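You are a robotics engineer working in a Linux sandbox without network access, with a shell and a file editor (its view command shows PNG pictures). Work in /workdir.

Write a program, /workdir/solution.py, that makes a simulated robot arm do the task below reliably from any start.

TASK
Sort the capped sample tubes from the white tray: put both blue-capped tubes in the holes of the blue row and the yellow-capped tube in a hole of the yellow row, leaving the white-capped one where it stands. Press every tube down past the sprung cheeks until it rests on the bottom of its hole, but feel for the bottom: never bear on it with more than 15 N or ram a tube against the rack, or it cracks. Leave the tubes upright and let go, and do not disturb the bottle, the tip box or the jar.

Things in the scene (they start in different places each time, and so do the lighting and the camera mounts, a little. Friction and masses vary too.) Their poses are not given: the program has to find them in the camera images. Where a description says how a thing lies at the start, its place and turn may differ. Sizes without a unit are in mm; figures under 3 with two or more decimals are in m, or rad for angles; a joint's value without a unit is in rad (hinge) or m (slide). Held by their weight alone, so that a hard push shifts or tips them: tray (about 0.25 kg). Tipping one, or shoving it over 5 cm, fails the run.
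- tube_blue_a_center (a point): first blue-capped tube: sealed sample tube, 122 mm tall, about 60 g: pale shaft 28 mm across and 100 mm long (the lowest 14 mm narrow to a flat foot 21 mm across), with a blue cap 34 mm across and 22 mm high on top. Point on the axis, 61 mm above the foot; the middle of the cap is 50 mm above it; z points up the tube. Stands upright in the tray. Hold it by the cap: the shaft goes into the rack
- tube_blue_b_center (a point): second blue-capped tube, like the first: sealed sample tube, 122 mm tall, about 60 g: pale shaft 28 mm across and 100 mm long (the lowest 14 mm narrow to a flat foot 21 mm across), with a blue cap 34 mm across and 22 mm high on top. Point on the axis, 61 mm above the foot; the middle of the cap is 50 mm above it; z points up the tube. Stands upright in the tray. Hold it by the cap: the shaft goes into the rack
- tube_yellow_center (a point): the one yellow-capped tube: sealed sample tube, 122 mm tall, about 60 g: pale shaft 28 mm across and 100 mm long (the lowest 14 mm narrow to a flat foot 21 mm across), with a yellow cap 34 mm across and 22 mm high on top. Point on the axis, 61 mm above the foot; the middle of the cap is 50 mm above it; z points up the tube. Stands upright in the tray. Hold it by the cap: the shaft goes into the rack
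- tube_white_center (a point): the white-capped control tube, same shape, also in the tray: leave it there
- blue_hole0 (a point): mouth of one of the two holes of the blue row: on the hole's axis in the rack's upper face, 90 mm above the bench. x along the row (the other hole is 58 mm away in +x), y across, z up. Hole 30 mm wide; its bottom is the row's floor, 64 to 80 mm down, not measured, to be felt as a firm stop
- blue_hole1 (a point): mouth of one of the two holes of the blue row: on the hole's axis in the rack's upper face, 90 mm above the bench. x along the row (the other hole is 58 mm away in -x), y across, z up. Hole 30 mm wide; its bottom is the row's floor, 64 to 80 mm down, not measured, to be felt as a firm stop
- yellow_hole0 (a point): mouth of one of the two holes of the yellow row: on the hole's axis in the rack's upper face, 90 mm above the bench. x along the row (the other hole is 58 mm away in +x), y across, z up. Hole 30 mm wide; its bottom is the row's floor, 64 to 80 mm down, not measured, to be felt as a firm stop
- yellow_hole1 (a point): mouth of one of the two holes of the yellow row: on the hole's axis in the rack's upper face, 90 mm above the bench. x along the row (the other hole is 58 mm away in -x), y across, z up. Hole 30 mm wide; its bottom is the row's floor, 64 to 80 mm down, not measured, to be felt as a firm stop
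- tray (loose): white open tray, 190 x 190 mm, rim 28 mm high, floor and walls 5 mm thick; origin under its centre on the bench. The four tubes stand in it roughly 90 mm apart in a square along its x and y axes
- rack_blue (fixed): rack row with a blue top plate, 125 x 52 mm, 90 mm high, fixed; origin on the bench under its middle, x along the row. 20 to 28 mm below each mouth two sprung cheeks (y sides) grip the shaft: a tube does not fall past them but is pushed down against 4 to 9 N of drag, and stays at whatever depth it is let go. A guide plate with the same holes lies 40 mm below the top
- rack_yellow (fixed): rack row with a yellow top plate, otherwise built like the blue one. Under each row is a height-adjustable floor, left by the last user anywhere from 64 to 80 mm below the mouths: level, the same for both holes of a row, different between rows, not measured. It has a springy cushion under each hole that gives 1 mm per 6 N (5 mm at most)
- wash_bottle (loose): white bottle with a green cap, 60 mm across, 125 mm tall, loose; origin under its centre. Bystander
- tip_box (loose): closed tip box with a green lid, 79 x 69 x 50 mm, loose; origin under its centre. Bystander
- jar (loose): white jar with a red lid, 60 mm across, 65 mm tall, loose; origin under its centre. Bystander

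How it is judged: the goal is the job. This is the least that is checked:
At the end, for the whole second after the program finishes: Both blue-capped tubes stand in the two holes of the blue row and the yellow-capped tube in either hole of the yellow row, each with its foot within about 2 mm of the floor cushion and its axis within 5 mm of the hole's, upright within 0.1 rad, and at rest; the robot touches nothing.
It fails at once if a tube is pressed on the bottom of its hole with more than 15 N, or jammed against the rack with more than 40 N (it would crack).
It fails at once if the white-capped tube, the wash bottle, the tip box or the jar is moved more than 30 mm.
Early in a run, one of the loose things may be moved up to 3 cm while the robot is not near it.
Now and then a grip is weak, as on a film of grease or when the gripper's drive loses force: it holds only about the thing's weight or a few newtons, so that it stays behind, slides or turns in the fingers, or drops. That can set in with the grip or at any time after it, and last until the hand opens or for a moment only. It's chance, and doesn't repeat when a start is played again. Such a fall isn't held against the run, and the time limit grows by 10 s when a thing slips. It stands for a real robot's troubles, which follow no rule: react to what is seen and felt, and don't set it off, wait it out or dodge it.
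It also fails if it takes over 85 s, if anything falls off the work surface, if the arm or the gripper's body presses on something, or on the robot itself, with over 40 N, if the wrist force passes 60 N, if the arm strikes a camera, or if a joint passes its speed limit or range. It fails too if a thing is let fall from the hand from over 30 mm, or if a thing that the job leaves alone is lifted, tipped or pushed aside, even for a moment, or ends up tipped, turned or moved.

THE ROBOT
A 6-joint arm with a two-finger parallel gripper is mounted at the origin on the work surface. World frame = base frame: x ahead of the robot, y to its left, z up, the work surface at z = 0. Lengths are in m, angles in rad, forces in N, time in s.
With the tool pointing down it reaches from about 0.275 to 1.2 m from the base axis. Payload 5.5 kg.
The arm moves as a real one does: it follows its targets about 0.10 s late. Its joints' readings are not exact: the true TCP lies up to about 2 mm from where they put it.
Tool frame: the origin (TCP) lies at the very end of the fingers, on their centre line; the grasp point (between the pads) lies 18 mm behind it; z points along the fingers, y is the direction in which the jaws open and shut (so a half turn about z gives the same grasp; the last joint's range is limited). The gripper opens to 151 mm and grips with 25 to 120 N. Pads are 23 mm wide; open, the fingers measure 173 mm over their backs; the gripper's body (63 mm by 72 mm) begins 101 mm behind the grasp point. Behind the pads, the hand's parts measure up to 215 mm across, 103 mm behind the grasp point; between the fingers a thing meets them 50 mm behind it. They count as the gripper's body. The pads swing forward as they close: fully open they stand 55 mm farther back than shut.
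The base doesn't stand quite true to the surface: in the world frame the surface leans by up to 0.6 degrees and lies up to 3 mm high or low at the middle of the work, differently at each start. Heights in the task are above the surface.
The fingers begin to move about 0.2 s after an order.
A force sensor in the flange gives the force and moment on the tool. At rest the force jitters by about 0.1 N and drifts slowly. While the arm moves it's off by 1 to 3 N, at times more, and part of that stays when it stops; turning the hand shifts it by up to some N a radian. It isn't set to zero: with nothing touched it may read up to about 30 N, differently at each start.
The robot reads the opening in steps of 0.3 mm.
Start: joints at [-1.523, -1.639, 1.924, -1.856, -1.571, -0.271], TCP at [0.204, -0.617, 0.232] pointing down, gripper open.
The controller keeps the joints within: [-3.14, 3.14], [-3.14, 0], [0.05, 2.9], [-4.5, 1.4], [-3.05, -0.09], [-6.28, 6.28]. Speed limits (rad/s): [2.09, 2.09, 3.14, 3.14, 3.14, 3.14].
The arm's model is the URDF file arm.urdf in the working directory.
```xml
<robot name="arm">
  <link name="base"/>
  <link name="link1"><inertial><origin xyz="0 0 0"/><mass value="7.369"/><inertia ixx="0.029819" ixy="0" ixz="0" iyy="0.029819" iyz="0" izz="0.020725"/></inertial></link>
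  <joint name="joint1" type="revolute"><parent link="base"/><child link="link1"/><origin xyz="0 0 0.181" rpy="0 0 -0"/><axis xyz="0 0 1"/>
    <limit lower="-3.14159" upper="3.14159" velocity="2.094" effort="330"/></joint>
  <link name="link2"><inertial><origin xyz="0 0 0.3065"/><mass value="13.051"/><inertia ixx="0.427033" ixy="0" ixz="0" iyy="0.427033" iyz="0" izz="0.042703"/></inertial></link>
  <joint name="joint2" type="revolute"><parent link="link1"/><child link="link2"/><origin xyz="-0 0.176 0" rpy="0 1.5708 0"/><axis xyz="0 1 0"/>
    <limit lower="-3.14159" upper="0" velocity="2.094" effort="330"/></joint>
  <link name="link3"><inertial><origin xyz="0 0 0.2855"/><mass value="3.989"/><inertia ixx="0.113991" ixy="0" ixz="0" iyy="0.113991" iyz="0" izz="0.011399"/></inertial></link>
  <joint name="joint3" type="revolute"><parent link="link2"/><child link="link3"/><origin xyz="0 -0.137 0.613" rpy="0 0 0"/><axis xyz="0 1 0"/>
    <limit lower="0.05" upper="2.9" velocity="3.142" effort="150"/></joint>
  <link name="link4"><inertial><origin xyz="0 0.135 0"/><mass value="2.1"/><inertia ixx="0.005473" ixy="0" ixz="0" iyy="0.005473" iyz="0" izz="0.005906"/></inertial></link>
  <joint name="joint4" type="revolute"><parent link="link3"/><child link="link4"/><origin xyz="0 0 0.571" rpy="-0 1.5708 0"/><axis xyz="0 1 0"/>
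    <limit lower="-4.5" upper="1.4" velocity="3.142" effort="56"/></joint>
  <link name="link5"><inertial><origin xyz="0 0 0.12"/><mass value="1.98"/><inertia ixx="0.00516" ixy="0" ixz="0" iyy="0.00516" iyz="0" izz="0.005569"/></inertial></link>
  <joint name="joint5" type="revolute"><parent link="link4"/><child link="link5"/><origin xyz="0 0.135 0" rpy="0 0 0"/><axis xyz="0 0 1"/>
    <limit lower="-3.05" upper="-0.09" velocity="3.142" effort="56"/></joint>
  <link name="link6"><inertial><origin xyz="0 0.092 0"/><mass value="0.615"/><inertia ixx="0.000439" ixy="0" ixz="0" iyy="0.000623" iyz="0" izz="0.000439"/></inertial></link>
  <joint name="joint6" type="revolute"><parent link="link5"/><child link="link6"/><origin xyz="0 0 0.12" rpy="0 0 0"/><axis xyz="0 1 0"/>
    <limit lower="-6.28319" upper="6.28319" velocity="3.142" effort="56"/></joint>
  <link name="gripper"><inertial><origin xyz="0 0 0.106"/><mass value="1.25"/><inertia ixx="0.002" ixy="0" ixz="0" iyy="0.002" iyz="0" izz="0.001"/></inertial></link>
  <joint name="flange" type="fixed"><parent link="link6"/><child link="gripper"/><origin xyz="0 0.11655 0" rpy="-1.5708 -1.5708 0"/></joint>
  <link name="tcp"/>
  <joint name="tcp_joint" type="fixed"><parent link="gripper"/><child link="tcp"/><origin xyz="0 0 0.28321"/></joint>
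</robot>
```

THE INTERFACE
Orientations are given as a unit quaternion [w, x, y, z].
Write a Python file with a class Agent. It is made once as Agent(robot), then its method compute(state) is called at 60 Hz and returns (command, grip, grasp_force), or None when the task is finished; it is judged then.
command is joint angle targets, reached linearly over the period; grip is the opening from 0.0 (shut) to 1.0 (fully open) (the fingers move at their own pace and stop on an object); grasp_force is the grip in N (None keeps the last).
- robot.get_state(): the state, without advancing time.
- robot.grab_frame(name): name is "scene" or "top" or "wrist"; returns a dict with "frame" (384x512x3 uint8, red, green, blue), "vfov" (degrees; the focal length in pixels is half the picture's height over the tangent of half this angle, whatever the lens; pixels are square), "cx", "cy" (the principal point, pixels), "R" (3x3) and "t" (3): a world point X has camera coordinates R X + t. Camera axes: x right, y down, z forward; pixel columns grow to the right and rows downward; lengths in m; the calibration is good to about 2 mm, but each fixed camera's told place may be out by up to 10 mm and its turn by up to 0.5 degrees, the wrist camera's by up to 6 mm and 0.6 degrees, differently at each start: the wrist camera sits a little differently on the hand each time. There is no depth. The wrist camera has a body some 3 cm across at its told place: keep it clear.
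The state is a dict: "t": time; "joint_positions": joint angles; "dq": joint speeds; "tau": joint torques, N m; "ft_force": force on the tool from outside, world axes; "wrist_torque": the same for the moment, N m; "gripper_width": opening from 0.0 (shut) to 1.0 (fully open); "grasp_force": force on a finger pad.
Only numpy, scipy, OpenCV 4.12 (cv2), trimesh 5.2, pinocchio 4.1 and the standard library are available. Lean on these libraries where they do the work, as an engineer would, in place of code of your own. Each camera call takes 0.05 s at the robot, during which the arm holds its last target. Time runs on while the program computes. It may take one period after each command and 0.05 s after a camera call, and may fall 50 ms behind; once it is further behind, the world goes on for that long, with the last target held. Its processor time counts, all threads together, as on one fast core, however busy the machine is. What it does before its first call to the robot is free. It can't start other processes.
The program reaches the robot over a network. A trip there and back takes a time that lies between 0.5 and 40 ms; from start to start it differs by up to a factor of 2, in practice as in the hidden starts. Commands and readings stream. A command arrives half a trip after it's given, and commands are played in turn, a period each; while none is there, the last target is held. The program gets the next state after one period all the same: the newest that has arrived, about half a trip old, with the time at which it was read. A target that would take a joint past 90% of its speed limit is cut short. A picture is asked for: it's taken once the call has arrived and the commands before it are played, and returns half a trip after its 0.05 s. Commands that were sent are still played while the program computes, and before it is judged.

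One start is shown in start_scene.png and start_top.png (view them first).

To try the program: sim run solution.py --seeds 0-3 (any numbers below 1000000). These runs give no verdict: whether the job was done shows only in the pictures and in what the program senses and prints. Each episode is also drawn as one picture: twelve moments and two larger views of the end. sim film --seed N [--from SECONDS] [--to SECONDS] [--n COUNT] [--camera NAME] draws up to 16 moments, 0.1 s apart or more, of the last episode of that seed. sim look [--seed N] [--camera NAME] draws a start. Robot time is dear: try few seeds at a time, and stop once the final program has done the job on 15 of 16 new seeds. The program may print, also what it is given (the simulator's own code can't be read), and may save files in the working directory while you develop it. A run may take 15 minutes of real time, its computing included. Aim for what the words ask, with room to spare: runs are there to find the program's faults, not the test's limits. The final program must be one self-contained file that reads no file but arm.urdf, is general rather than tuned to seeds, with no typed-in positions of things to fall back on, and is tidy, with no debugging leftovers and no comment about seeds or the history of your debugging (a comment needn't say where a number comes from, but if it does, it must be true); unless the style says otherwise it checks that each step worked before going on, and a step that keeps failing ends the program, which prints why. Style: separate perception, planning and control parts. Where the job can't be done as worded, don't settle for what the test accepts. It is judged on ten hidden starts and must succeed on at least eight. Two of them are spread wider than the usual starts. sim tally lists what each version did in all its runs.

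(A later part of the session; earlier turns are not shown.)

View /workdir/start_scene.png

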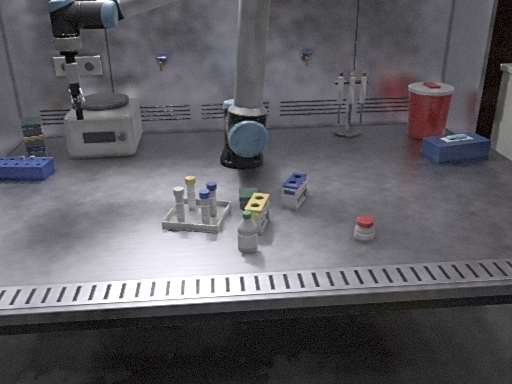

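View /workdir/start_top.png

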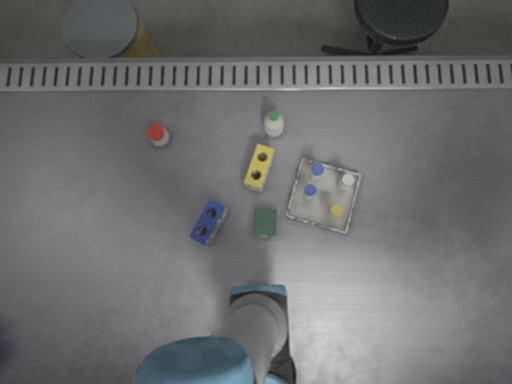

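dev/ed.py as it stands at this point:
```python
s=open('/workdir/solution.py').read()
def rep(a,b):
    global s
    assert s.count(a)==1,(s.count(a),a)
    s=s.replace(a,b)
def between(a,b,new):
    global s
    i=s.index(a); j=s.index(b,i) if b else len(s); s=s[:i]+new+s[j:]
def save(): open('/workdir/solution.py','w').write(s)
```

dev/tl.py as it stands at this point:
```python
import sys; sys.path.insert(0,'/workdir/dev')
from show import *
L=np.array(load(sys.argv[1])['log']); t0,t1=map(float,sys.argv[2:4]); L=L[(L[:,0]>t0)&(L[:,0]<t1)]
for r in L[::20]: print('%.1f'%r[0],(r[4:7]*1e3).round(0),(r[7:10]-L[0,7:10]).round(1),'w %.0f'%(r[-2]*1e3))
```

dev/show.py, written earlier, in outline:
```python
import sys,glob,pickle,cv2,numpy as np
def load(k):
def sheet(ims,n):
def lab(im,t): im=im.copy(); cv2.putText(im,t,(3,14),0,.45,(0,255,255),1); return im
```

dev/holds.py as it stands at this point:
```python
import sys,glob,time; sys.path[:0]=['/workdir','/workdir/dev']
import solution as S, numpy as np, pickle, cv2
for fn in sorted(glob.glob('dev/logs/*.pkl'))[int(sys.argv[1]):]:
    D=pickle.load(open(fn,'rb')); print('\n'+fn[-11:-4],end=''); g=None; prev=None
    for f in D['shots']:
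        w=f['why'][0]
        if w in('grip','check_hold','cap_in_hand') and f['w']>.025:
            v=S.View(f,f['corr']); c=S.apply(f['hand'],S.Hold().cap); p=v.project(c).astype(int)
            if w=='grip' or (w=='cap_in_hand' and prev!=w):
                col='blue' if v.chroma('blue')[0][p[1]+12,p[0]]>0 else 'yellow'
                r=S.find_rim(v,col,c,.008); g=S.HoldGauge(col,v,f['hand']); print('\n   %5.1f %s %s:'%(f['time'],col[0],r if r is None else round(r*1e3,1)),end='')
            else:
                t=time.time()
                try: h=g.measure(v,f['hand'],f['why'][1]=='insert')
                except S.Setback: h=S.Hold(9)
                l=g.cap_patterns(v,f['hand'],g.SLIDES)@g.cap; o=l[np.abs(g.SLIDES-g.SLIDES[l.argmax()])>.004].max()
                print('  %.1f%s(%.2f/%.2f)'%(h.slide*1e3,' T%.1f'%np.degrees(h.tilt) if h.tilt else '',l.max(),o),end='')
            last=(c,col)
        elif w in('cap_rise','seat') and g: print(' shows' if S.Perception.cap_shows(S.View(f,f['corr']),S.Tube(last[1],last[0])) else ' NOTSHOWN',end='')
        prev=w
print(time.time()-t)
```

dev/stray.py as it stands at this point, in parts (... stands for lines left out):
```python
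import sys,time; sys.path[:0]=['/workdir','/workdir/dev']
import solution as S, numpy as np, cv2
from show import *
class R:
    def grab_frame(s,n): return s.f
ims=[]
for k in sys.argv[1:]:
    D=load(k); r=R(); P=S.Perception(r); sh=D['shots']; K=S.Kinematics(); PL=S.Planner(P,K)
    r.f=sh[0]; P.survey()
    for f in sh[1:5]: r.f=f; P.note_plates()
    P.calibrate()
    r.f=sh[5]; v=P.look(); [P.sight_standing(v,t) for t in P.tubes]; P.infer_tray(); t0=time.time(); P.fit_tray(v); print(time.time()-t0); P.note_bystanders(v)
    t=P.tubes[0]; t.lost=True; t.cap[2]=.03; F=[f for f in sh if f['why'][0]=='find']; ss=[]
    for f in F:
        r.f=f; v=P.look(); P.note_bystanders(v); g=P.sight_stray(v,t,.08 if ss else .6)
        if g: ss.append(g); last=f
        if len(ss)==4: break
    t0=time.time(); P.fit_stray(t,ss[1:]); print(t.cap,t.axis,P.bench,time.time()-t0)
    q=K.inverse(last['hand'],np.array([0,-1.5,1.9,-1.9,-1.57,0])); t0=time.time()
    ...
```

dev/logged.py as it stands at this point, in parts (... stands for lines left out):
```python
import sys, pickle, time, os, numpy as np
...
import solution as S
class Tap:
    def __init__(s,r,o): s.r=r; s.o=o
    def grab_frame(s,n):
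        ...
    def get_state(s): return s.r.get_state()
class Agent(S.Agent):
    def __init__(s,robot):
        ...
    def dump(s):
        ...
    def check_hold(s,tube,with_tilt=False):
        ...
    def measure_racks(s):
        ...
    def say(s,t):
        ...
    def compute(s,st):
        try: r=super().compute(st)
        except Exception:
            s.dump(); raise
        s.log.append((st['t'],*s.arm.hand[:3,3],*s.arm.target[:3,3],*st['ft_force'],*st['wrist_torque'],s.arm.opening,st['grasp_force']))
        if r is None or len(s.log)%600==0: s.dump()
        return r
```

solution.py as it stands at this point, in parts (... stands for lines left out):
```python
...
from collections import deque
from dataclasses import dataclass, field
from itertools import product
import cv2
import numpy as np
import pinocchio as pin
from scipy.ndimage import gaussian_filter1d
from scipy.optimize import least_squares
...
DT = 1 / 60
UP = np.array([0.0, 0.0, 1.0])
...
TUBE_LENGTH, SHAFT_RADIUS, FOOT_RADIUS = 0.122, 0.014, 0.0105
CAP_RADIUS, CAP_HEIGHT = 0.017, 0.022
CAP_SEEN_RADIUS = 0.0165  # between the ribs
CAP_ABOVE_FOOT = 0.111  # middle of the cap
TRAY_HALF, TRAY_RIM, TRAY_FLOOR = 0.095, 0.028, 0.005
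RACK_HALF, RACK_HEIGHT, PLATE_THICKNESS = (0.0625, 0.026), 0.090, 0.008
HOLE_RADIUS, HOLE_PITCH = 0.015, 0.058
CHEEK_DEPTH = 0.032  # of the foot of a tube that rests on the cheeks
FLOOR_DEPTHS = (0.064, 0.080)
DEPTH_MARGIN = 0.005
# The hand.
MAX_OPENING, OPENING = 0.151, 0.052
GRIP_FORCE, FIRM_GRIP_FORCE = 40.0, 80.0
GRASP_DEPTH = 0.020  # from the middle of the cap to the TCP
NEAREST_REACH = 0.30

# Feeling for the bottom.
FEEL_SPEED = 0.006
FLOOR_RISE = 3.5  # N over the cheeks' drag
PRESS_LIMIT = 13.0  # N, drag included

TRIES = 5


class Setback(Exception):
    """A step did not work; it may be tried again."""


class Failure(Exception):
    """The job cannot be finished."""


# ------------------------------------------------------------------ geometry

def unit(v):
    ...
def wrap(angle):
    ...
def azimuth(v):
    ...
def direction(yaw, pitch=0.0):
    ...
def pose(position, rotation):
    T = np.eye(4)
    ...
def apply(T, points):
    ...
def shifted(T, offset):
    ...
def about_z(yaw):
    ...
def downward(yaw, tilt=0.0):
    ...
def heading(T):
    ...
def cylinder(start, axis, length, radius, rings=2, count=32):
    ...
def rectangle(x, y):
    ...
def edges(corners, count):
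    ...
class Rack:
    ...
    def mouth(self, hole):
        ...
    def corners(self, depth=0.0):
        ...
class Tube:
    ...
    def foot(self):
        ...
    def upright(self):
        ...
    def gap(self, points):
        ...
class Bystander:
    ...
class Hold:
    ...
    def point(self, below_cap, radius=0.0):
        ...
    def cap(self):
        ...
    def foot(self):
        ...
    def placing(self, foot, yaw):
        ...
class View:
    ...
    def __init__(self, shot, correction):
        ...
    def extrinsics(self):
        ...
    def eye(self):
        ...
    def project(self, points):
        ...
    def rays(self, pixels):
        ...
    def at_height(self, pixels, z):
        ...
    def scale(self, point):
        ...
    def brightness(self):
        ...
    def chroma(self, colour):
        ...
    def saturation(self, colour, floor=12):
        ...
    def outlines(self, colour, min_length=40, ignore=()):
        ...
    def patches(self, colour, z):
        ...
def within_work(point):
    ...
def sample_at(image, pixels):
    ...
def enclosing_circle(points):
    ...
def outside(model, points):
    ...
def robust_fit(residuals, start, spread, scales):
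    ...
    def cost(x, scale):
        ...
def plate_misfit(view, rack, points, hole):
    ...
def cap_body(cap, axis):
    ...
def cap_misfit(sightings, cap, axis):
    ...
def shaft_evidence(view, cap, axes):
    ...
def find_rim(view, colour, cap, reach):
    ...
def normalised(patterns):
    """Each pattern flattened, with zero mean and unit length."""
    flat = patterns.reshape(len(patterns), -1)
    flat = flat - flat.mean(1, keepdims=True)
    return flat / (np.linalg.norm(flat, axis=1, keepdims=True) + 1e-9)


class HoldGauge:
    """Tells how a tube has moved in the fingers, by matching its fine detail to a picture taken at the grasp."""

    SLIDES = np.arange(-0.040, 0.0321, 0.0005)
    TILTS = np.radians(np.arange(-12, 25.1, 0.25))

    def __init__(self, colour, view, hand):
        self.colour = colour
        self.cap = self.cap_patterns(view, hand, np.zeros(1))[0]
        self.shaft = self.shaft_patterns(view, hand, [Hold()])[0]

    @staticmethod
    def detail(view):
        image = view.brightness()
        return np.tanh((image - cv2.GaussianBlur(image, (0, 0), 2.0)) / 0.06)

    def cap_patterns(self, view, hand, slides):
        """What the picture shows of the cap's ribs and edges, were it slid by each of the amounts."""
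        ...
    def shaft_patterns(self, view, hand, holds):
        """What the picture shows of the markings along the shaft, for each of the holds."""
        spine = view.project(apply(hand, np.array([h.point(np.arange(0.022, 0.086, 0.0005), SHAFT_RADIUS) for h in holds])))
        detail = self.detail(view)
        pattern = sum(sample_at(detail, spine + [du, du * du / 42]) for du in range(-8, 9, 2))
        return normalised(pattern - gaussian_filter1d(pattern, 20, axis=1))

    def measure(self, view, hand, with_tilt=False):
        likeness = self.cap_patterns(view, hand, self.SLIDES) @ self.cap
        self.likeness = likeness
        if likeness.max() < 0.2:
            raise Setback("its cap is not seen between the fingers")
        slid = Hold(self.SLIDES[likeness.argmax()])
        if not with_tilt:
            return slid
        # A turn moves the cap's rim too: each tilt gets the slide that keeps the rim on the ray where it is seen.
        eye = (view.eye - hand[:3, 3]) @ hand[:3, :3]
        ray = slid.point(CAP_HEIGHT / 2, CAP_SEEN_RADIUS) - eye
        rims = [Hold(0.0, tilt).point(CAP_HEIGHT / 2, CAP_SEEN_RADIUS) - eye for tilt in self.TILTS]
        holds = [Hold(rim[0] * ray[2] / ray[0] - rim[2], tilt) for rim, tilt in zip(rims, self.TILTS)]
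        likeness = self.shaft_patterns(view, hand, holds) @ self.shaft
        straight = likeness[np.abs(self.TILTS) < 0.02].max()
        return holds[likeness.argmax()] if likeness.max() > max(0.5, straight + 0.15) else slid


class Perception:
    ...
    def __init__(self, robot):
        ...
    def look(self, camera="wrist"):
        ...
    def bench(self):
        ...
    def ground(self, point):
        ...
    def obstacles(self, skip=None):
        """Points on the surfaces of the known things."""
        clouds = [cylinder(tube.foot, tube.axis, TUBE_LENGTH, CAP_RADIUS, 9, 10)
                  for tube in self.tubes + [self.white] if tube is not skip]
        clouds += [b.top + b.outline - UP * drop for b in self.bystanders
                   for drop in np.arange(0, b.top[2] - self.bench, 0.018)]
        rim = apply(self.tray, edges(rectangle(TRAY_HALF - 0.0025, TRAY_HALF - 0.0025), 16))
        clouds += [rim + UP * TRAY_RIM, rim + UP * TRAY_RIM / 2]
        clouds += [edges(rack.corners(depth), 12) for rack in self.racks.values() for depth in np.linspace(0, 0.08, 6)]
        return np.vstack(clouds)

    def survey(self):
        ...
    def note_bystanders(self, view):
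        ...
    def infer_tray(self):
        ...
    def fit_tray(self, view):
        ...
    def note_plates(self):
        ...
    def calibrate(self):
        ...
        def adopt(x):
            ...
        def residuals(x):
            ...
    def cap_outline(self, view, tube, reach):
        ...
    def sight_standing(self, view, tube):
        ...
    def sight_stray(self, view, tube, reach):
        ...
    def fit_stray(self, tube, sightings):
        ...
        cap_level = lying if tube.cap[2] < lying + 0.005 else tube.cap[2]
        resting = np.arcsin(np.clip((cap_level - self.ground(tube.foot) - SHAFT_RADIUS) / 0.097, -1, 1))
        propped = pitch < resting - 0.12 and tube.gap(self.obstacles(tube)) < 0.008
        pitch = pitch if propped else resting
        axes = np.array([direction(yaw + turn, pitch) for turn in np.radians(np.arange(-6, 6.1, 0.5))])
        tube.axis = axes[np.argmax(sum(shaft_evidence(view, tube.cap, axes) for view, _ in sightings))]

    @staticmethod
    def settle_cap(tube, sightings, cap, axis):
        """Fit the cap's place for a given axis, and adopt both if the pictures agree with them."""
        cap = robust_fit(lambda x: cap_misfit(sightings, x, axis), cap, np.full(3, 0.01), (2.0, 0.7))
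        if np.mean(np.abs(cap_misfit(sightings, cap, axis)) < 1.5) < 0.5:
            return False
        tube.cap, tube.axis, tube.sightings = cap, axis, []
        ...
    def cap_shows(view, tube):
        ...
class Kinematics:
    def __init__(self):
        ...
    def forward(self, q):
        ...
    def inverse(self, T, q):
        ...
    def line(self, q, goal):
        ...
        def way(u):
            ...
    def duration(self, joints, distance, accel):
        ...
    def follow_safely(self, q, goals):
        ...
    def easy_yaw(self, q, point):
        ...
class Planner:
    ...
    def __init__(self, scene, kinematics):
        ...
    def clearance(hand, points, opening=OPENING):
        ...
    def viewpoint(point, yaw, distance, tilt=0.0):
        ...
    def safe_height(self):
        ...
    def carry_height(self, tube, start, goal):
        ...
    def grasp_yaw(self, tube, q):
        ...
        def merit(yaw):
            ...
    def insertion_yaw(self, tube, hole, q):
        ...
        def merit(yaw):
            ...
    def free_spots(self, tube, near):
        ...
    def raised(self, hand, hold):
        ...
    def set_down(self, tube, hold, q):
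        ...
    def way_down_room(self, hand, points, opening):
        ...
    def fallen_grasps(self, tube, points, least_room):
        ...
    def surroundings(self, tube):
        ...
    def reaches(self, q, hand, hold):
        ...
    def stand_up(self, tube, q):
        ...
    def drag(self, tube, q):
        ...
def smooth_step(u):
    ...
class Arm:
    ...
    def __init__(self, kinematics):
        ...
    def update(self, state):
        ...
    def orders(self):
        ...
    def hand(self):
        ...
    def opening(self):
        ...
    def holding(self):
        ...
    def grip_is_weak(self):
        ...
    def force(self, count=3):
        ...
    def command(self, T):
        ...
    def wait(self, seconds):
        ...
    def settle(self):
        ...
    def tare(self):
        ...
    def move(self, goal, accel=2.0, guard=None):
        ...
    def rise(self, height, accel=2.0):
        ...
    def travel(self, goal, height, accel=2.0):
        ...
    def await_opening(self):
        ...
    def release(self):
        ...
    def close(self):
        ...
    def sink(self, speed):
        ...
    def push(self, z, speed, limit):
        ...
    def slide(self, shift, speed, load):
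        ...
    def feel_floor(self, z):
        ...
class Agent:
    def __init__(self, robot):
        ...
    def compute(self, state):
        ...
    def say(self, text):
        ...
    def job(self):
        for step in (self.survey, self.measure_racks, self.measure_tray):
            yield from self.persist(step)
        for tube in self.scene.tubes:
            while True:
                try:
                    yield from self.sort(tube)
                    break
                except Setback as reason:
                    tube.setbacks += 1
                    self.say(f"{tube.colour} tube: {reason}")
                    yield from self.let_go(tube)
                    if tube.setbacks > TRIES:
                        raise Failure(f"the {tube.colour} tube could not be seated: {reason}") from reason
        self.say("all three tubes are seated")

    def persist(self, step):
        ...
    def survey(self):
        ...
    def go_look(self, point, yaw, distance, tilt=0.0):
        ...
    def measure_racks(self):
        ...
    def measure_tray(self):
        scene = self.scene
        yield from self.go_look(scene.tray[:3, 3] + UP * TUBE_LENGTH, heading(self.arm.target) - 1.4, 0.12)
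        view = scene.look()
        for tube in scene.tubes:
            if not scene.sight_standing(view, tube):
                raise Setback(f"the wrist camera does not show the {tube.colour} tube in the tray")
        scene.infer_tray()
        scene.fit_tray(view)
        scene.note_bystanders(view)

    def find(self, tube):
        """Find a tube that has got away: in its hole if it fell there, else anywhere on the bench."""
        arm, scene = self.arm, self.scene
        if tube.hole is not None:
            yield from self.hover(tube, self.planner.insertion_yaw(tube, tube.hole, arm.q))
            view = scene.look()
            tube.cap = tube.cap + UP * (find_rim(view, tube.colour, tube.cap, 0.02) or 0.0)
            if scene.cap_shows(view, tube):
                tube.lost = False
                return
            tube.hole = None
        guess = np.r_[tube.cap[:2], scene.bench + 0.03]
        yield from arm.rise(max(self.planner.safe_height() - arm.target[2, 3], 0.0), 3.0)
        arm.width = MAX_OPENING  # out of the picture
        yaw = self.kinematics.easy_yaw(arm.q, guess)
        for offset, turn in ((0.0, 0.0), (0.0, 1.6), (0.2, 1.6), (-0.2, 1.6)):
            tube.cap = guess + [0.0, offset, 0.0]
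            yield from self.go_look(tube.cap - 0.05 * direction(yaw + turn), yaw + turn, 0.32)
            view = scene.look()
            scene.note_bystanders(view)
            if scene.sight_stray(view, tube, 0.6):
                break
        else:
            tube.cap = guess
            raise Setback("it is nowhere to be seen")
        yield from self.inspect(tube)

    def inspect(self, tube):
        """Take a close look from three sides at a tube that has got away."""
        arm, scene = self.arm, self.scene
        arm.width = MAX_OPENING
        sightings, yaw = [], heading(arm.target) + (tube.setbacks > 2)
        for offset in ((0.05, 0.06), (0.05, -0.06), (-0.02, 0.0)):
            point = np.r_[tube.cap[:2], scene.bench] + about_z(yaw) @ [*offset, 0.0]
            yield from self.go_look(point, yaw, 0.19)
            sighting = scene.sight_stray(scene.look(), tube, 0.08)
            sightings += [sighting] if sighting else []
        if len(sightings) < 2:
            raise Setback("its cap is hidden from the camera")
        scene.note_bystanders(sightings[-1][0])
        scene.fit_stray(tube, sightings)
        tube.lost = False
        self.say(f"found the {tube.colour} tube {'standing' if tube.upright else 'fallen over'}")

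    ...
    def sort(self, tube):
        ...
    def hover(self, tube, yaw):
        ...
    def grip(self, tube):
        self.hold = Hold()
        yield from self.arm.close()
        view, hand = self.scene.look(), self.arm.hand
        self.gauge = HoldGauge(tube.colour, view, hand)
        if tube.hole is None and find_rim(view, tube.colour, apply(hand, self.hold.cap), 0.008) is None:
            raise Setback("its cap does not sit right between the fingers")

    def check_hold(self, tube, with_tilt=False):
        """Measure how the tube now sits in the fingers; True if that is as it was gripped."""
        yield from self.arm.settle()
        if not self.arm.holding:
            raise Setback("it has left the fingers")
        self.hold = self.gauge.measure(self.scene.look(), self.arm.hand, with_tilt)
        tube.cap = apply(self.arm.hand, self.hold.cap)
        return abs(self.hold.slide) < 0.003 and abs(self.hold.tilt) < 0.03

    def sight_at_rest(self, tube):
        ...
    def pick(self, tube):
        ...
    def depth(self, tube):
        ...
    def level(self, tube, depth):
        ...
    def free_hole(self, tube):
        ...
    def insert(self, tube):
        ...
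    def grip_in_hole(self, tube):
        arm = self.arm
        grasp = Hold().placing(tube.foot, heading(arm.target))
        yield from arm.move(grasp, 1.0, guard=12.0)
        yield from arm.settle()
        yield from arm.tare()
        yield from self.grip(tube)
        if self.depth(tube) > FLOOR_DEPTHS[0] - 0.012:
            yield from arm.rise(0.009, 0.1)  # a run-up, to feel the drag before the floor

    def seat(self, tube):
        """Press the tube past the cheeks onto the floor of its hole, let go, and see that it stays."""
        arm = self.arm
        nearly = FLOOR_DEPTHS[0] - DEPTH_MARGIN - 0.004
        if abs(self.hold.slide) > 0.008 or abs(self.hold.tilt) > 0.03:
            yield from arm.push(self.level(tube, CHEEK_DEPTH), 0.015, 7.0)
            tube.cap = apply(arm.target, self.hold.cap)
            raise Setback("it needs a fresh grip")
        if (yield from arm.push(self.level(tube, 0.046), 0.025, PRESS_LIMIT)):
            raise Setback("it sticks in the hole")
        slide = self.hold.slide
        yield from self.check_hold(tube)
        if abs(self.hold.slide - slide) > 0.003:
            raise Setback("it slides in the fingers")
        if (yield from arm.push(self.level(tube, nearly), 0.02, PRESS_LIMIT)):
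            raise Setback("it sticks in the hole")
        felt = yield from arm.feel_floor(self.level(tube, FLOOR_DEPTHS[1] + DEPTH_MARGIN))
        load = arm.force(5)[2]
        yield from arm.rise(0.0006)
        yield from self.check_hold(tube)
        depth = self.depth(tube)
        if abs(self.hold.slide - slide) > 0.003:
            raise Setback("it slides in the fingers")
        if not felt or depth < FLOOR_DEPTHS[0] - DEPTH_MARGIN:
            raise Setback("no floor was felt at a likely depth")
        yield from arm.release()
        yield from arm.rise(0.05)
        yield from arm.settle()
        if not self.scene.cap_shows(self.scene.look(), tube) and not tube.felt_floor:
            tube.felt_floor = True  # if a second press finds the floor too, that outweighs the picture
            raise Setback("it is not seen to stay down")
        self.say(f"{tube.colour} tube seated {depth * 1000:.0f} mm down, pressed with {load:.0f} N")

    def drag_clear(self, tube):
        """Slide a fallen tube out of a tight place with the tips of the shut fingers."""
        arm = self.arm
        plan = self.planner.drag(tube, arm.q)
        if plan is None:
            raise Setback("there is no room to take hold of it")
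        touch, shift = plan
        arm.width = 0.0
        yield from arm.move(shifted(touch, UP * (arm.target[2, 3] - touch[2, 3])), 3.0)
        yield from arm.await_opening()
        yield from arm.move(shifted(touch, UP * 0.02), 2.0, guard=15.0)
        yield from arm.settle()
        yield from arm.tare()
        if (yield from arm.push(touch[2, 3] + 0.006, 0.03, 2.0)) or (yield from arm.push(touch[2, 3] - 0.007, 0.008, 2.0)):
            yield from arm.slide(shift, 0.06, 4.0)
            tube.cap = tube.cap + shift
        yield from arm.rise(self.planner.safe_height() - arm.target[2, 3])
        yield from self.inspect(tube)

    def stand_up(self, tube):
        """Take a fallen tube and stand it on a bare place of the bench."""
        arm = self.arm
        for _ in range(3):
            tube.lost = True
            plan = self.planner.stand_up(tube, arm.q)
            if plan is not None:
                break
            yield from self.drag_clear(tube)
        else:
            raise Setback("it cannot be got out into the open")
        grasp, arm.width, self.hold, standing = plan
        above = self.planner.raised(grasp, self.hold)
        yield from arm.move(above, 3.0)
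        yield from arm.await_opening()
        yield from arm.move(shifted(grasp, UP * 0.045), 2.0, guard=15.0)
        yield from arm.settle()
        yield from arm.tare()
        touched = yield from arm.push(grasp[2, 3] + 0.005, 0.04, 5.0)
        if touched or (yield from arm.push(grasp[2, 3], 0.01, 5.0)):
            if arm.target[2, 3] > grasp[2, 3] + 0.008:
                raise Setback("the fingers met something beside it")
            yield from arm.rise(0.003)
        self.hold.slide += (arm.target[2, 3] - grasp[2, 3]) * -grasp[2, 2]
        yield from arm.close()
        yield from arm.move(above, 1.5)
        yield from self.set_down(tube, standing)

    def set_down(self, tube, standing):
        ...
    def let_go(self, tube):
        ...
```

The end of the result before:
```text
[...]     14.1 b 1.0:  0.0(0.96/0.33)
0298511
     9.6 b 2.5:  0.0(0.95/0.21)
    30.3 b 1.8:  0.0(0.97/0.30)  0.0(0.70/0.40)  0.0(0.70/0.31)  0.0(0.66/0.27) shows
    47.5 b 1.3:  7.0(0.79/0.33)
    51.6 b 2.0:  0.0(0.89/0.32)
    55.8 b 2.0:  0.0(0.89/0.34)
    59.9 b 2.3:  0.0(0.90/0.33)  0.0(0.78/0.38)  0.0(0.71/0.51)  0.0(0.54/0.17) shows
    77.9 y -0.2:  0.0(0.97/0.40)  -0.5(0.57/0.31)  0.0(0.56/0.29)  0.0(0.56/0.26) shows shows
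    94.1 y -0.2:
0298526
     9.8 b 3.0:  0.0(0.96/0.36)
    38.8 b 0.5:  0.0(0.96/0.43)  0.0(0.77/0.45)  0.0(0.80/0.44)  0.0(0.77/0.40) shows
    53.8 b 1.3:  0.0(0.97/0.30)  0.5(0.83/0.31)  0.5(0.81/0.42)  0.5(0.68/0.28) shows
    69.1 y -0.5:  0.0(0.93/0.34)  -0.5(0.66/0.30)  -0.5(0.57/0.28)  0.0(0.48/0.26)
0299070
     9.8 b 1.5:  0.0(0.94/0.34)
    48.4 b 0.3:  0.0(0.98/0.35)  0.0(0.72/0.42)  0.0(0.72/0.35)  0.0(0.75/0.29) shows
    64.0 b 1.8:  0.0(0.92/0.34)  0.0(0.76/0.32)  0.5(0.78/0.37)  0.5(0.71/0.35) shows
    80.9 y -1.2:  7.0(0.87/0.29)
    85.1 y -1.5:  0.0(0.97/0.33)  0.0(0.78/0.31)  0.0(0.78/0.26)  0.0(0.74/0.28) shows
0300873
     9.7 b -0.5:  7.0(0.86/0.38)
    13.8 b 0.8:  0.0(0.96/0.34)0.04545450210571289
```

```bash
cd /workdir; python - <<'E'
import sys; sys.path.insert(0,'dev')
from ed import *
rep("    def measure(self, view, hand, with_tilt=False):\n","    def measure(self, view, hand, before, with_tilt=False):\n        \"\"\"The present hold; where the picture leaves doubt, the hold `before` is favoured.\"\"\"\n")
rep("        self.likeness = likeness\n","")
rep("slid = Hold(self.SLIDES[likeness.argmax()])","slid = Hold(self.SLIDES[np.argmax(likeness + 0.12 * (np.abs(self.SLIDES - before.slide) < 0.002))])")
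rep("self.arm.hand, with_tilt)","self.arm.hand, self.hold, with_tilt)")
save()
E
sed -i "s/h=g.measure(v,f\['hand'\],f/h=g.measure(v,f['hand'],S.Hold(),f/; s/l.max(),o),end='')/l.max(),o),'r',(lambda r: r if r is None else round(r*1e3))(S.find_rim(v,col,c,.008)),end='')/" dev/holds.py; OMP_NUM_THREADS=1 python dev/holds.py 0 | grep -E "r None|r -?[4-9]"; python dev/tl.py 0299070 18.5 30 ; python dev/show.py 0299070 all 15 35; cp m.png m5.png; OMP_NUM_THREADS=1 python dev/stray.py 0300873 0299070
```

View /workdir/m.png

```bash
cd /workdir; sim film --seed 9 --from 21 --to 29.5 --n 12 --camera wrist
```

```text
    26.6 b 1.3:  0.0(0.93/0.32) r 2  0.0(0.70/0.23) r 2  -1.5(0.60/0.22) r 4  -1.5(0.53/0.19) r 3
    37.9 y -0.7:  10.0(0.88/0.35) r None
    10.0 b 2.5:  0.0(0.92/0.27) r 3  6.0(0.53/0.43) r -3  6.5(0.52/0.39) r -4  6.5(0.51/0.31) r -4 shows
    10.6 b 0.8:  0.0(0.91/0.31) r 1  3.5(0.64/0.33) r -3  3.5(0.61/0.28) r -4  4.0(0.53/0.23) r -4 shows
    10.0 b 0.5:  7.5(0.89/0.36) r -6
    47.5 b 1.3:  7.0(0.79/0.33) r -5
    69.1 y -0.5:  0.0(0.93/0.34) r 0  -0.5(0.66/0.30) r 0  -0.5(0.57/0.28) r -1  0.0(0.48/0.26) r None
    80.9 y -1.2:  7.0(0.87/0.29) r None
     9.7 b -0.5:  7.0(0.86/0.38) r -8
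18.5 [422. 176. 188.] [0. 0. 0.] w 151
18.9 [433. 168. 186.] [-0.1  1.   0.6] w 142
19.2 [469. 143. 177.] [-2.8 -2.7  0.3] w 85
19.6 [487. 129. 173.] [ 0.7 -2.6  0.2] w 42
19.9 [488. 129. 132.] [-1.2 -3.5  4.7] w 42
20.2 [488. 129.  48.] [-0.6 -2.9 -2. ] w 42
20.6 [488. 129.  48.] [-0.8 -2.6  1.6] w 42
20.9 [488. 129.  41.] [-0.6 -2.7  2. ] w 42
21.2 [488. 129.  27.] [-0.6 -2.6  1. ] w 42
21.6 [488. 129.  14.] [-0.4 -2.8  1.2] w 42
21.9 [488. 129.   6.] [-0.4 -2.4  1.2] w 42
22.2 [488. 129.   3.] [-0.9 -2.2  1.4] w 42
22.6 [488. 129.   3.] [-13.9   9.5  30.3] w 32
22.9 [488. 129.  23.] [-1.2 -1.9 -2.3] w 32
23.2 [488. 129. 139.] [-1.  -3.2  0. ] w 29
23.6 [488. 129. 173.] [-0.4 -2.4  2.3] w 29
23.9 [470. 140. 190.] [ 0.3 -0.3 -1.1] w 29
24.2 [424. 167. 234.] [-1.6 -2.  -0.2] w 29
24.6 [385. 190. 271.] [ 1.7 -2.1 -3. ] w 29
24.9 [378. 195. 277.] [-0.1 -0.8 -3.3] w 29
25.2 [378. 195. 203.] [-0.4 -1.3 -1.2] w 29
25.6 [378. 195. 128.] [-0.2 -1.4 -4.3] w 29
25.9 [378. 195. 128.] [-0.1 -0.9 -2.2] w 29
26.2 [378. 195. 121.] [-0.1 -0.7 -2. ] w 29
26.6 [378. 195. 110.] [-0.2 -0.7 -2.6] w 29
26.9 [378. 195. 107.] [-0.1 -0.8 -1.8] w 29
27.2 [378. 195. 106.] [-0.6 -0.9  0.6] w 29
27.6 [384. 186. 114.] [-1.   0.3 -2.5] w 52
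27.9 [400. 165. 135.] [ 0.3 -1.8 -1.2] w 52
28.2 [399. 167. 151.] [ 0.7 -1.7 -3.8] w 52
28.6 [388. 181. 156.] [ 1.6 -2.3 -1.2] w 52
28.9 [383. 187. 159.] [-2.4  0.5 -0.1] w 52
29.3 [383. 187. 159.] [ 0.1 -0.8 -0. ] w 52
29.6 [369. 204. 196.] [ 1.4 -3.  -3.5] w 52
30.0 [314. 267. 340.] [-0.2  2.   4.1] w 102
0.07188963890075684
Traceback (most recent call last):
  File "/workdir/dev/stray.py", line 18, in <module>
    t0=time.time(); P.fit_stray(t,ss[1:]); print(t.cap,t.axis,P.bench,time.time()-t0)
                    ~~~~~~~~~~~^^^^^^^^^^
  File "/workdir/solution.py", line 622, in fit_stray
    raise Setback("the fallen tube's pictures do not agree")
solution.Setback: the fallen tube's pictures do not agree
```

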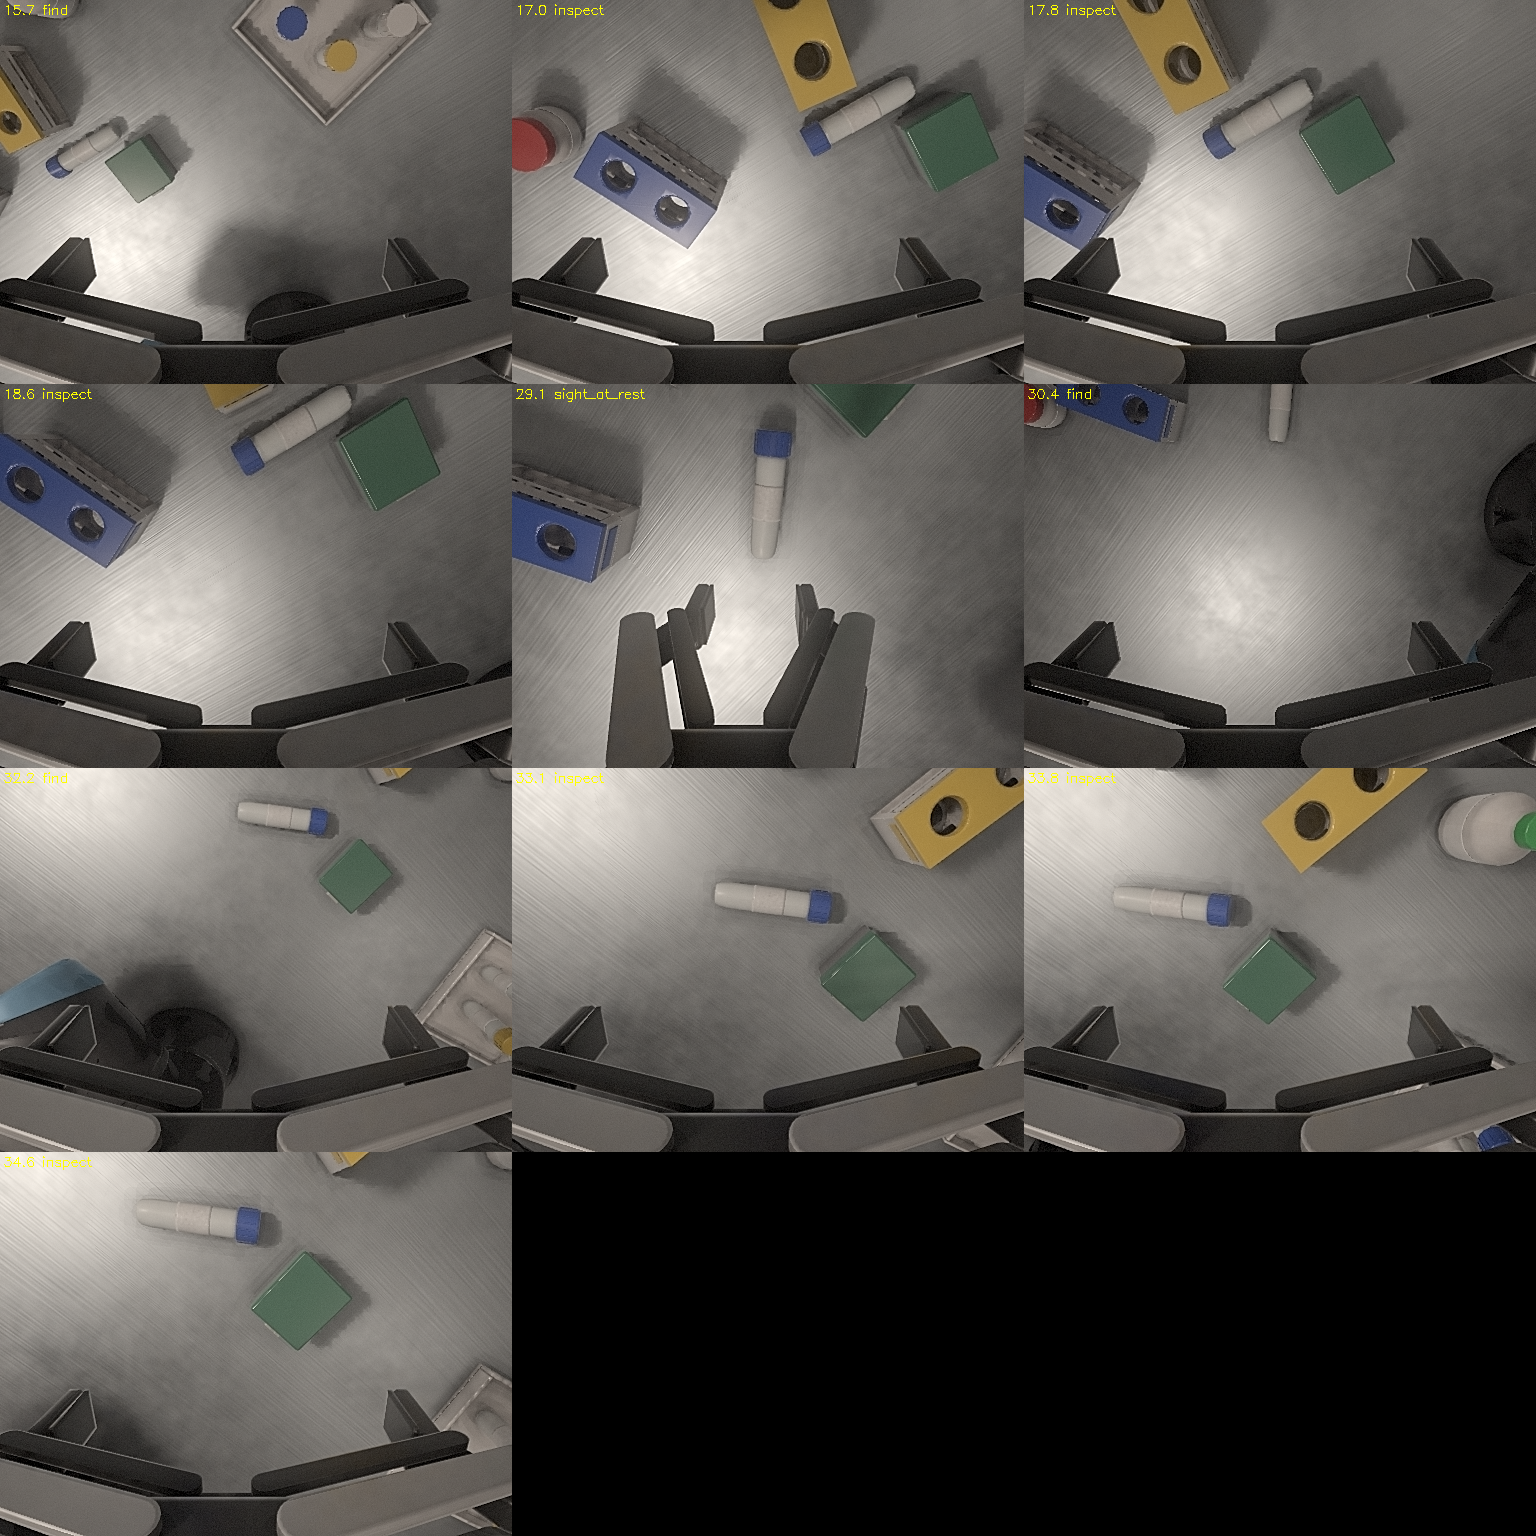

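```text
picture: /workdir/pics/part_0_9.png
```

View /workdir/pics/part_0_9.png

```bash
cd /workdir; python - <<'E'
import sys; sys.path.insert(0,'dev')
from show import *
for k,t0,t1 in [('0299070',22.2,27.5)]:
    L=np.array(load(k)['log']); L=L[(L[:,0]>t0)&(L[:,0]<t1)]; last=-9
    for r in L:
        if abs(r[-1]-last)>3: print('  %.2f xyz %s w %.4f f %.1f'%(r[0],r[1:4].round(3),r[-2],r[-1])); last=r[-1]
E
sed -i "s/if f\['why'\]\[0\]=='find'/if f['why'][0] in('find','inspect')/" dev/stray.py; OMP_NUM_THREADS=1 python dev/stray.py 0300873 0299070
```

View /workdir/m.png

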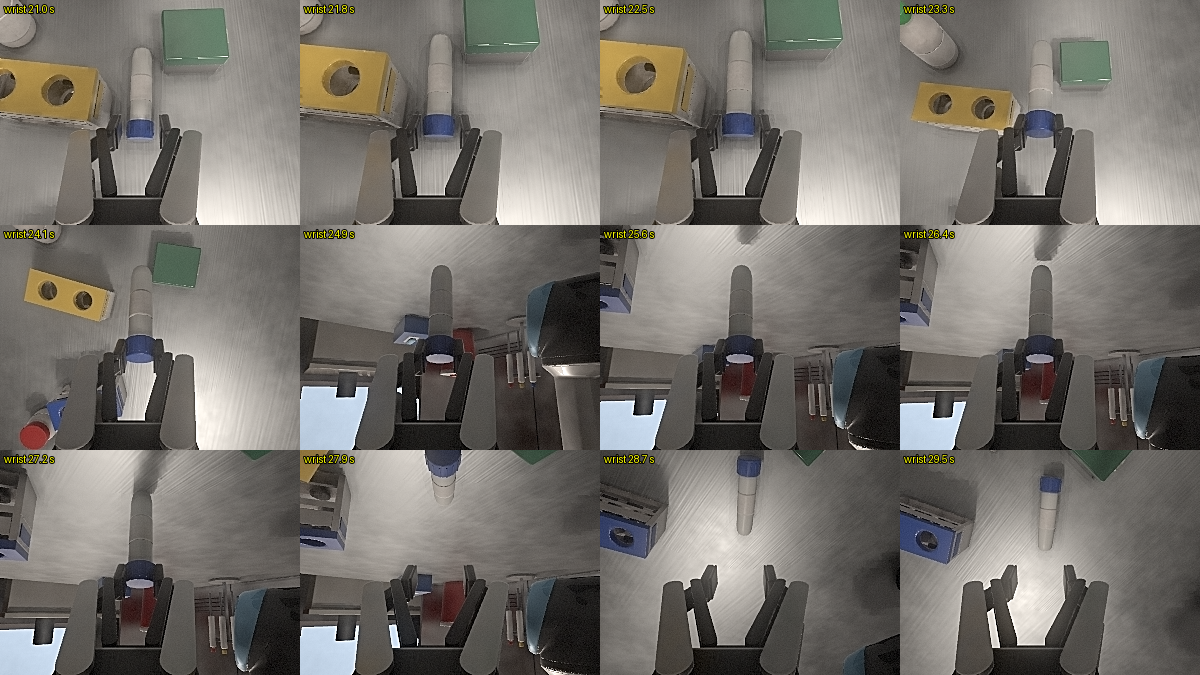

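```text
  22.22 xyz [0.488 0.129 0.004] w 0.0420 f 0.0
  22.57 xyz [0.488 0.129 0.003] w 0.0343 f 3.1
  22.58 xyz [0.487 0.129 0.003] w 0.0323 f 34.9
  22.60 xyz [0.487 0.129 0.003] w 0.0318 f 38.1
  22.98 xyz [0.487 0.129 0.014] w 0.0323 f 21.3
  23.00 xyz [0.487 0.129 0.017] w 0.0331 f 13.5
  23.02 xyz [0.487 0.129 0.02 ] w 0.0333 f 6.6
  23.03 xyz [0.487 0.129 0.023] w 0.0315 f 35.4
  23.05 xyz [0.487 0.129 0.027] w 0.0287 f 84.8
  27.30 xyz [0.378 0.195 0.107] w 0.0295 f 69.6
  27.32 xyz [0.378 0.195 0.107] w 0.0315 f 33.8
  27.33 xyz [0.378 0.195 0.106] w 0.0338 f 0.0
0.07933735847473145
[ 0.62210022 -0.20720588  0.02003145] [ 0.40660153 -0.91324199  0.0257732 ] 0.0012913271930493214 0.08312368392944336
None 0.010677814483642578
None 0.343372106552124
0 | -10.3 ok | -10.6 ok | -10.8 ok | -16.2 ok | -13.8 ok
0.048 | -16.3 ok | -16.4 ok | -17.0 ok | -12.3 ok | -17.0 ok
0.07 | -19.8 ok | -27.3 ok | -14.3 ok | -15.9 ok | -14.6 ok
0.06334066390991211
[0.48783327 0.13540974 0.01199541] [0.0348879  0.99905885 0.0257732 ] -0.001970914175769209 0.09534096717834473
(0.042, Hold(slide=np.float64(0.008757187220793598), tilt=np.float64(0.9599310885968813), station=0.0)) 0.06000471115112305
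(array([0.48761657, 0.12920441, 0.0026227 ]), 0.042) 0.06004977226257324
0 | -11.9 ok |   9.3 ok |   0.2 ok |  -8.2 ok | -11.2 ok
0.048 |  -6.2 ok |  -7.7 ok |  -8.2 ok | -10.8 ok |  -3.0 ok
0.07 |  -8.2 ok |  -9.8 ok | -10.8 ok |  -2.1 ok |  -8.1 ok
```

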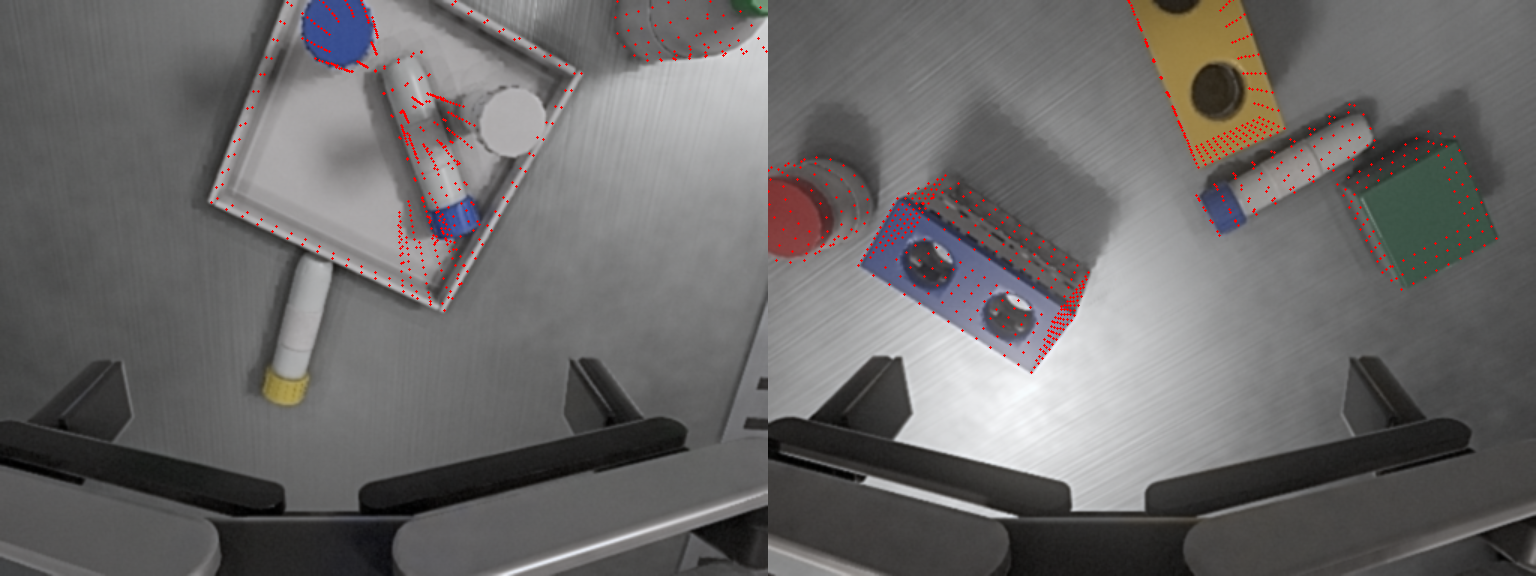

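```bash
cd /workdir; python - <<'E'
import sys; sys.path.insert(0,'dev')
from ed import *
rep("for tube in self.tubes + [self.white] if tube is not skip]","for tube in self.tubes + [self.white] if tube is not skip and not tube.lost]")
rep('''    @staticmethod
    def cap_shows(''','''    def note_knocked_over(self, view):
        """Mark as lost the standing tubes that should be in plain view and are not."""
        for tube in self.tubes:
            u, v = view.project(tube.cap)
            if tube.hole is None and tube.upright and 20 < u < 492 and 20 < v < 220 and not self.cap_shows(view, tube):
                tube.lost = True

    @staticmethod
    def cap_shows(''')
rep('''            scene.note_bystanders(view)
            if scene.sight_stray''','''            scene.note_bystanders(view)
            scene.note_knocked_over(view)
            if scene.sight_stray''')
rep('''            sighting = scene.sight_stray(scene.look(), tube, 0.08)
''','''            view = scene.look()
            scene.note_knocked_over(view)
            sighting = scene.sight_stray(view, tube, 0.08)
''')
between("        for tube in self.scene.tubes:\n            while True:","        self.say(\"all three",'''        waiting = deque(self.scene.tubes)
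        while waiting:
            tube = waiting[0]
            try:
                yield from self.sort(tube)
                waiting.popleft()
            except Setback as reason:
                tube.setbacks += 1
                self.say(f"{tube.colour} tube: {reason}")
                yield from self.let_go(tube)
                if tube.setbacks > TRIES:
                    raise Failure(f"the {tube.colour} tube could not be seated: {reason}") from reason
                if isinstance(reason, NoRoom):
                    waiting.rotate(-1)
''')
rep('''class Failure(Exception):''','''class NoRoom(Setback):
    """The hand cannot get at a tube; taking the others away first may help."""


class Failure(Exception):''')
rep('''            raise Setback("there is no room to take hold of it")''','''            raise NoRoom("there is no room to take hold of it")''')
between("        for _ in range(3):\n            tube.lost = True","        grasp, arm.width, self.hold, standing = plan",'''        for _ in range(3):
            plan = self.planner.stand_up(tube, arm.q)
            if plan is not None:
                break
            yield from self.drag_clear(tube)
        else:
            raise NoRoom("it cannot be got out into the open")
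        tube.lost = True
''')
rep('''        touch, shift = plan
''','''        touch, shift = plan
        tube.lost = True
''')
rep('''        if tube.hole is None and find_rim(view, tube.colour, apply(hand, self.hold.cap), 0.008) is None:
            raise Setback("its cap does not sit right between the fingers")
''','''        shaft_shows = tube.hole is None or self.depth(tube) < FEEL_DEPTH
        if shaft_shows and find_rim(view, tube.colour, apply(hand, self.hold.cap), 0.008) is None:
            tube.lost = tube.hole is not None
            raise Setback("its cap does not sit right between the fingers")
''')
rep("FEEL_SPEED = 0.006\n","FEEL_DEPTH = 0.055  # from here on, which leaves room to learn the drag before the highest floor\nFEEL_SPEED = 0.006\n")
rep("        nearly = FLOOR_DEPTHS[0] - DEPTH_MARGIN - 0.004\n","")
rep("self.level(tube, nearly)","self.level(tube, FEEL_DEPTH)")
rep("if self.depth(tube) > FLOOR_DEPTHS[0] - 0.012:","if self.depth(tube) > FEEL_DEPTH:")
save()
E
sed -i 's/s.say(.   hold first %.1f slide %.1f tilt %.3f pad %.0f.%(s.gauge.first\*1e3,/s.say("   hold slide %.1f tilt %.3f pad %.0f"%(/; s/len(s.log)%600==0/len(s.log)%300==0/' dev/logged.py
cat > dev/inj_b.py <<'E'
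import sys; sys.path[:0]=['/workdir','/workdir/dev']
import logged, solution as S, numpy as np
class Agent(logged.Agent):
    """Dev only: tube 0 turned in the fingers, tube 1 loose during the press, tube 2 dropped over its hole."""
    t0=None; used=()
    def first(s,tube,i):
        if tube is s.scene.tubes[i] and i not in s.used: s.used+=(i,); return True
    def loosen(s,delay,long,width): s.t0,s.long,s.wd=s.arm.state['t']+delay,long,width
    def insert(s,tube):
        if s.first(tube,0):
            a=s.arm; T=a.target; cap=S.apply(T,s.hold.cap)
            yield from a.rise(-.008,.3); yield from a.settle(); cap=S.apply(a.target,s.hold.cap)
            a.gripping=False; a.width=.04; yield from a.wait(.4)
            R=S.downward(S.heading(T),-np.random.default_rng().choice([-.12,.08,.2])); s.say('   inject tilt %.2f'%(-np.arcsin(R[2,0]*-1)*-1))
            yield from a.move(S.pose(cap-R@(s.hold.cap+S.UP*.005),R),.3); yield from a.settle(); yield from a.close(); a.squeeze=40.
            yield from a.rise(.02); yield from a.move(S.pose(a.target[:3,3],T[:3,:3]))
        yield from super().insert(tube)
    def check_hold(s,tube,with_tilt=False):
        r=yield from super().check_hold(tube,with_tilt)
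        if with_tilt and s.first(tube,2): s.loosen(.5,.1,.04)
        return r
    def seat(s,tube):
        if s.first(tube,1): s.loosen(np.random.default_rng().choice([0.,2.2]),2.,.0345)
        yield from super().seat(tube)
    def compute(s,st):
        r=super().compute(st)
        if r and s.t0 and 0<st['t']-s.t0<s.long and s.arm.width==0: r=(r[0],s.wd/.151,r[2])
        return r
E
sim run dev/inj_b.py --seeds 11-13
```

```text
seed 11: ran (60.06 s, 0.63 s of it while the program computed)
  peaks (forces smoothed over 0.04 s; joint_speed as a share of its limit): {'wrist_N': 25.17, 'joint_speed': 0.82}
  printed:
    log /workdir/dev/logs/1799220668068.pkl
      6.9 s:    cal [ 2.8  3.5  3.6 -2.2  3.3 -4.9  5.5] [[384.8, 355.4, 84.9], [434.9, 180.0, 87.6]] by 3
     13.0 s:    inject tilt 0.08
     17.6 s:    hold slide 4.2 tilt 0.087 pad 40
     17.6 s: blue tube has slid 4 mm and turned 0.09 rad
     22.4 s: blue tube: it needs a fresh grip
     30.8 s: blue tube seated 78 mm down, pressed with 9 N
     37.6 s:    hold slide -0.9 tilt 0.118 pad 40
     37.6 s: blue tube has slid -1 mm and turned 0.12 rad
     40.3 s: blue tube met the rack -0 mm down
     41.9 s: blue tube met the rack 0 mm down
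     43.4 s: blue tube met the rack -1 mm down
     47.6 s: blue tube: it needs a fresh grip
     49.9 s:    hold slide -14.5 tilt 0.000 pad 0
     49.9 s: blue tube: it slides in the fingers
     52.1 s: blue tube: it sticks in the hole
     54.2 s: blue tube: it sticks in the hole
     55.5 s: blue tube: its cap does not sit right between the fingers
     58.4 s: blue tube: it sticks in the hole
     58.7 s: giving up: the blue tube could not be seated: it sticks in the hole
seed 12: ran (44.66 s, 0.48 s of it while the program computed)
  peaks (forces smoothed over 0.04 s; joint_speed as a share of its limit): {'wrist_N': 7.0, 'joint_speed': 0.76}
  printed:
    log /workdir/dev/logs/1799220668326.pkl
      6.6 s:    cal [ 1.3  0.2 -2.4  3.4 -7.  -2.4  4.6] [[576.9, 304.6, 89.7], [458.5, 113.7, 91.9]] by 3
     12.2 s:    inject tilt 0.08
     16.5 s:    hold slide 4.1 tilt 0.087 pad 40
     16.5 s: blue tube has slid 4 mm and turned 0.09 rad
     21.4 s: blue tube: it needs a fresh grip
     22.9 s: blue tube: its cap does not sit right between the fingers
     31.6 s: blue tube: no floor was felt at a likely depth
     36.2 s: blue tube: no floor was felt at a likely depth
     40.9 s: blue tube: no floor was felt at a likely depth
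     43.0 s:    hold slide 8.0 tilt 0.000 pad 7
     43.0 s: blue tube: it slides in the fingers
     43.4 s: giving up: the blue tube could not be seated: it slides in the fingers
seed 13: ran (78.38 s, 0.87 s of it while the program computed)
  peaks (forces smoothed over 0.04 s; joint_speed as a share of its limit): {'wrist_N': 9.15, 'joint_speed': 0.83}
  printed:
    log /workdir/dev/logs/1799220668608.pkl
      6.6 s:    cal [ 2.   2.  -1.7  7.2  6.6 -1.7  5.2] [[535.6, 235.1, 89.9], [586.5, 364.2, 91.0]] by 3
     12.8 s:    inject tilt 0.08
     17.0 s:    hold slide 4.3 tilt 0.074 pad 40
     17.0 s: blue tube has slid 4 mm and turned 0.07 rad
     21.9 s: blue tube: it needs a fresh grip
     29.5 s: blue tube seated 67 mm down, pressed with 9 N
     40.5 s:    hold slide -16.5 tilt 0.000 pad 0
     40.5 s: blue tube: it slides in the fingers
     47.9 s: blue tube seated 68 mm down, pressed with 8 N
     57.1 s: yellow tube met the rack 12 mm down
     58.4 s: yellow tube met the rack 12 mm down
     59.9 s: yellow tube met the rack 12 mm down
     61.4 s: yellow tube met the rack 12 mm down
     63.1 s: yellow tube met the rack 13 mm down
     63.1 s: yellow tube: its foot does not find the hole
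     65.7 s: yellow tube: its cap does not sit right between the fingers
     68.5 s: yellow tube: its cap does not sit right between the fingers
     71.2 s: yellow tube: its cap does not sit right between the fingers
     73.9 s: yellow tube: its cap does not sit right between the fingers
     76.6 s: yellow tube: its cap does not sit right between the fingers
     77.0 s: giving up: the yellow tube could not be seated: its cap does not sit right between the fingers
seed 11 drawn, picture: /workdir/pics/film_23_11.png
seed 12 drawn, picture: /workdir/pics/film_23_12.png
seed 13 drawn, picture: /workdir/pics/film_23_13.png
3 run
```

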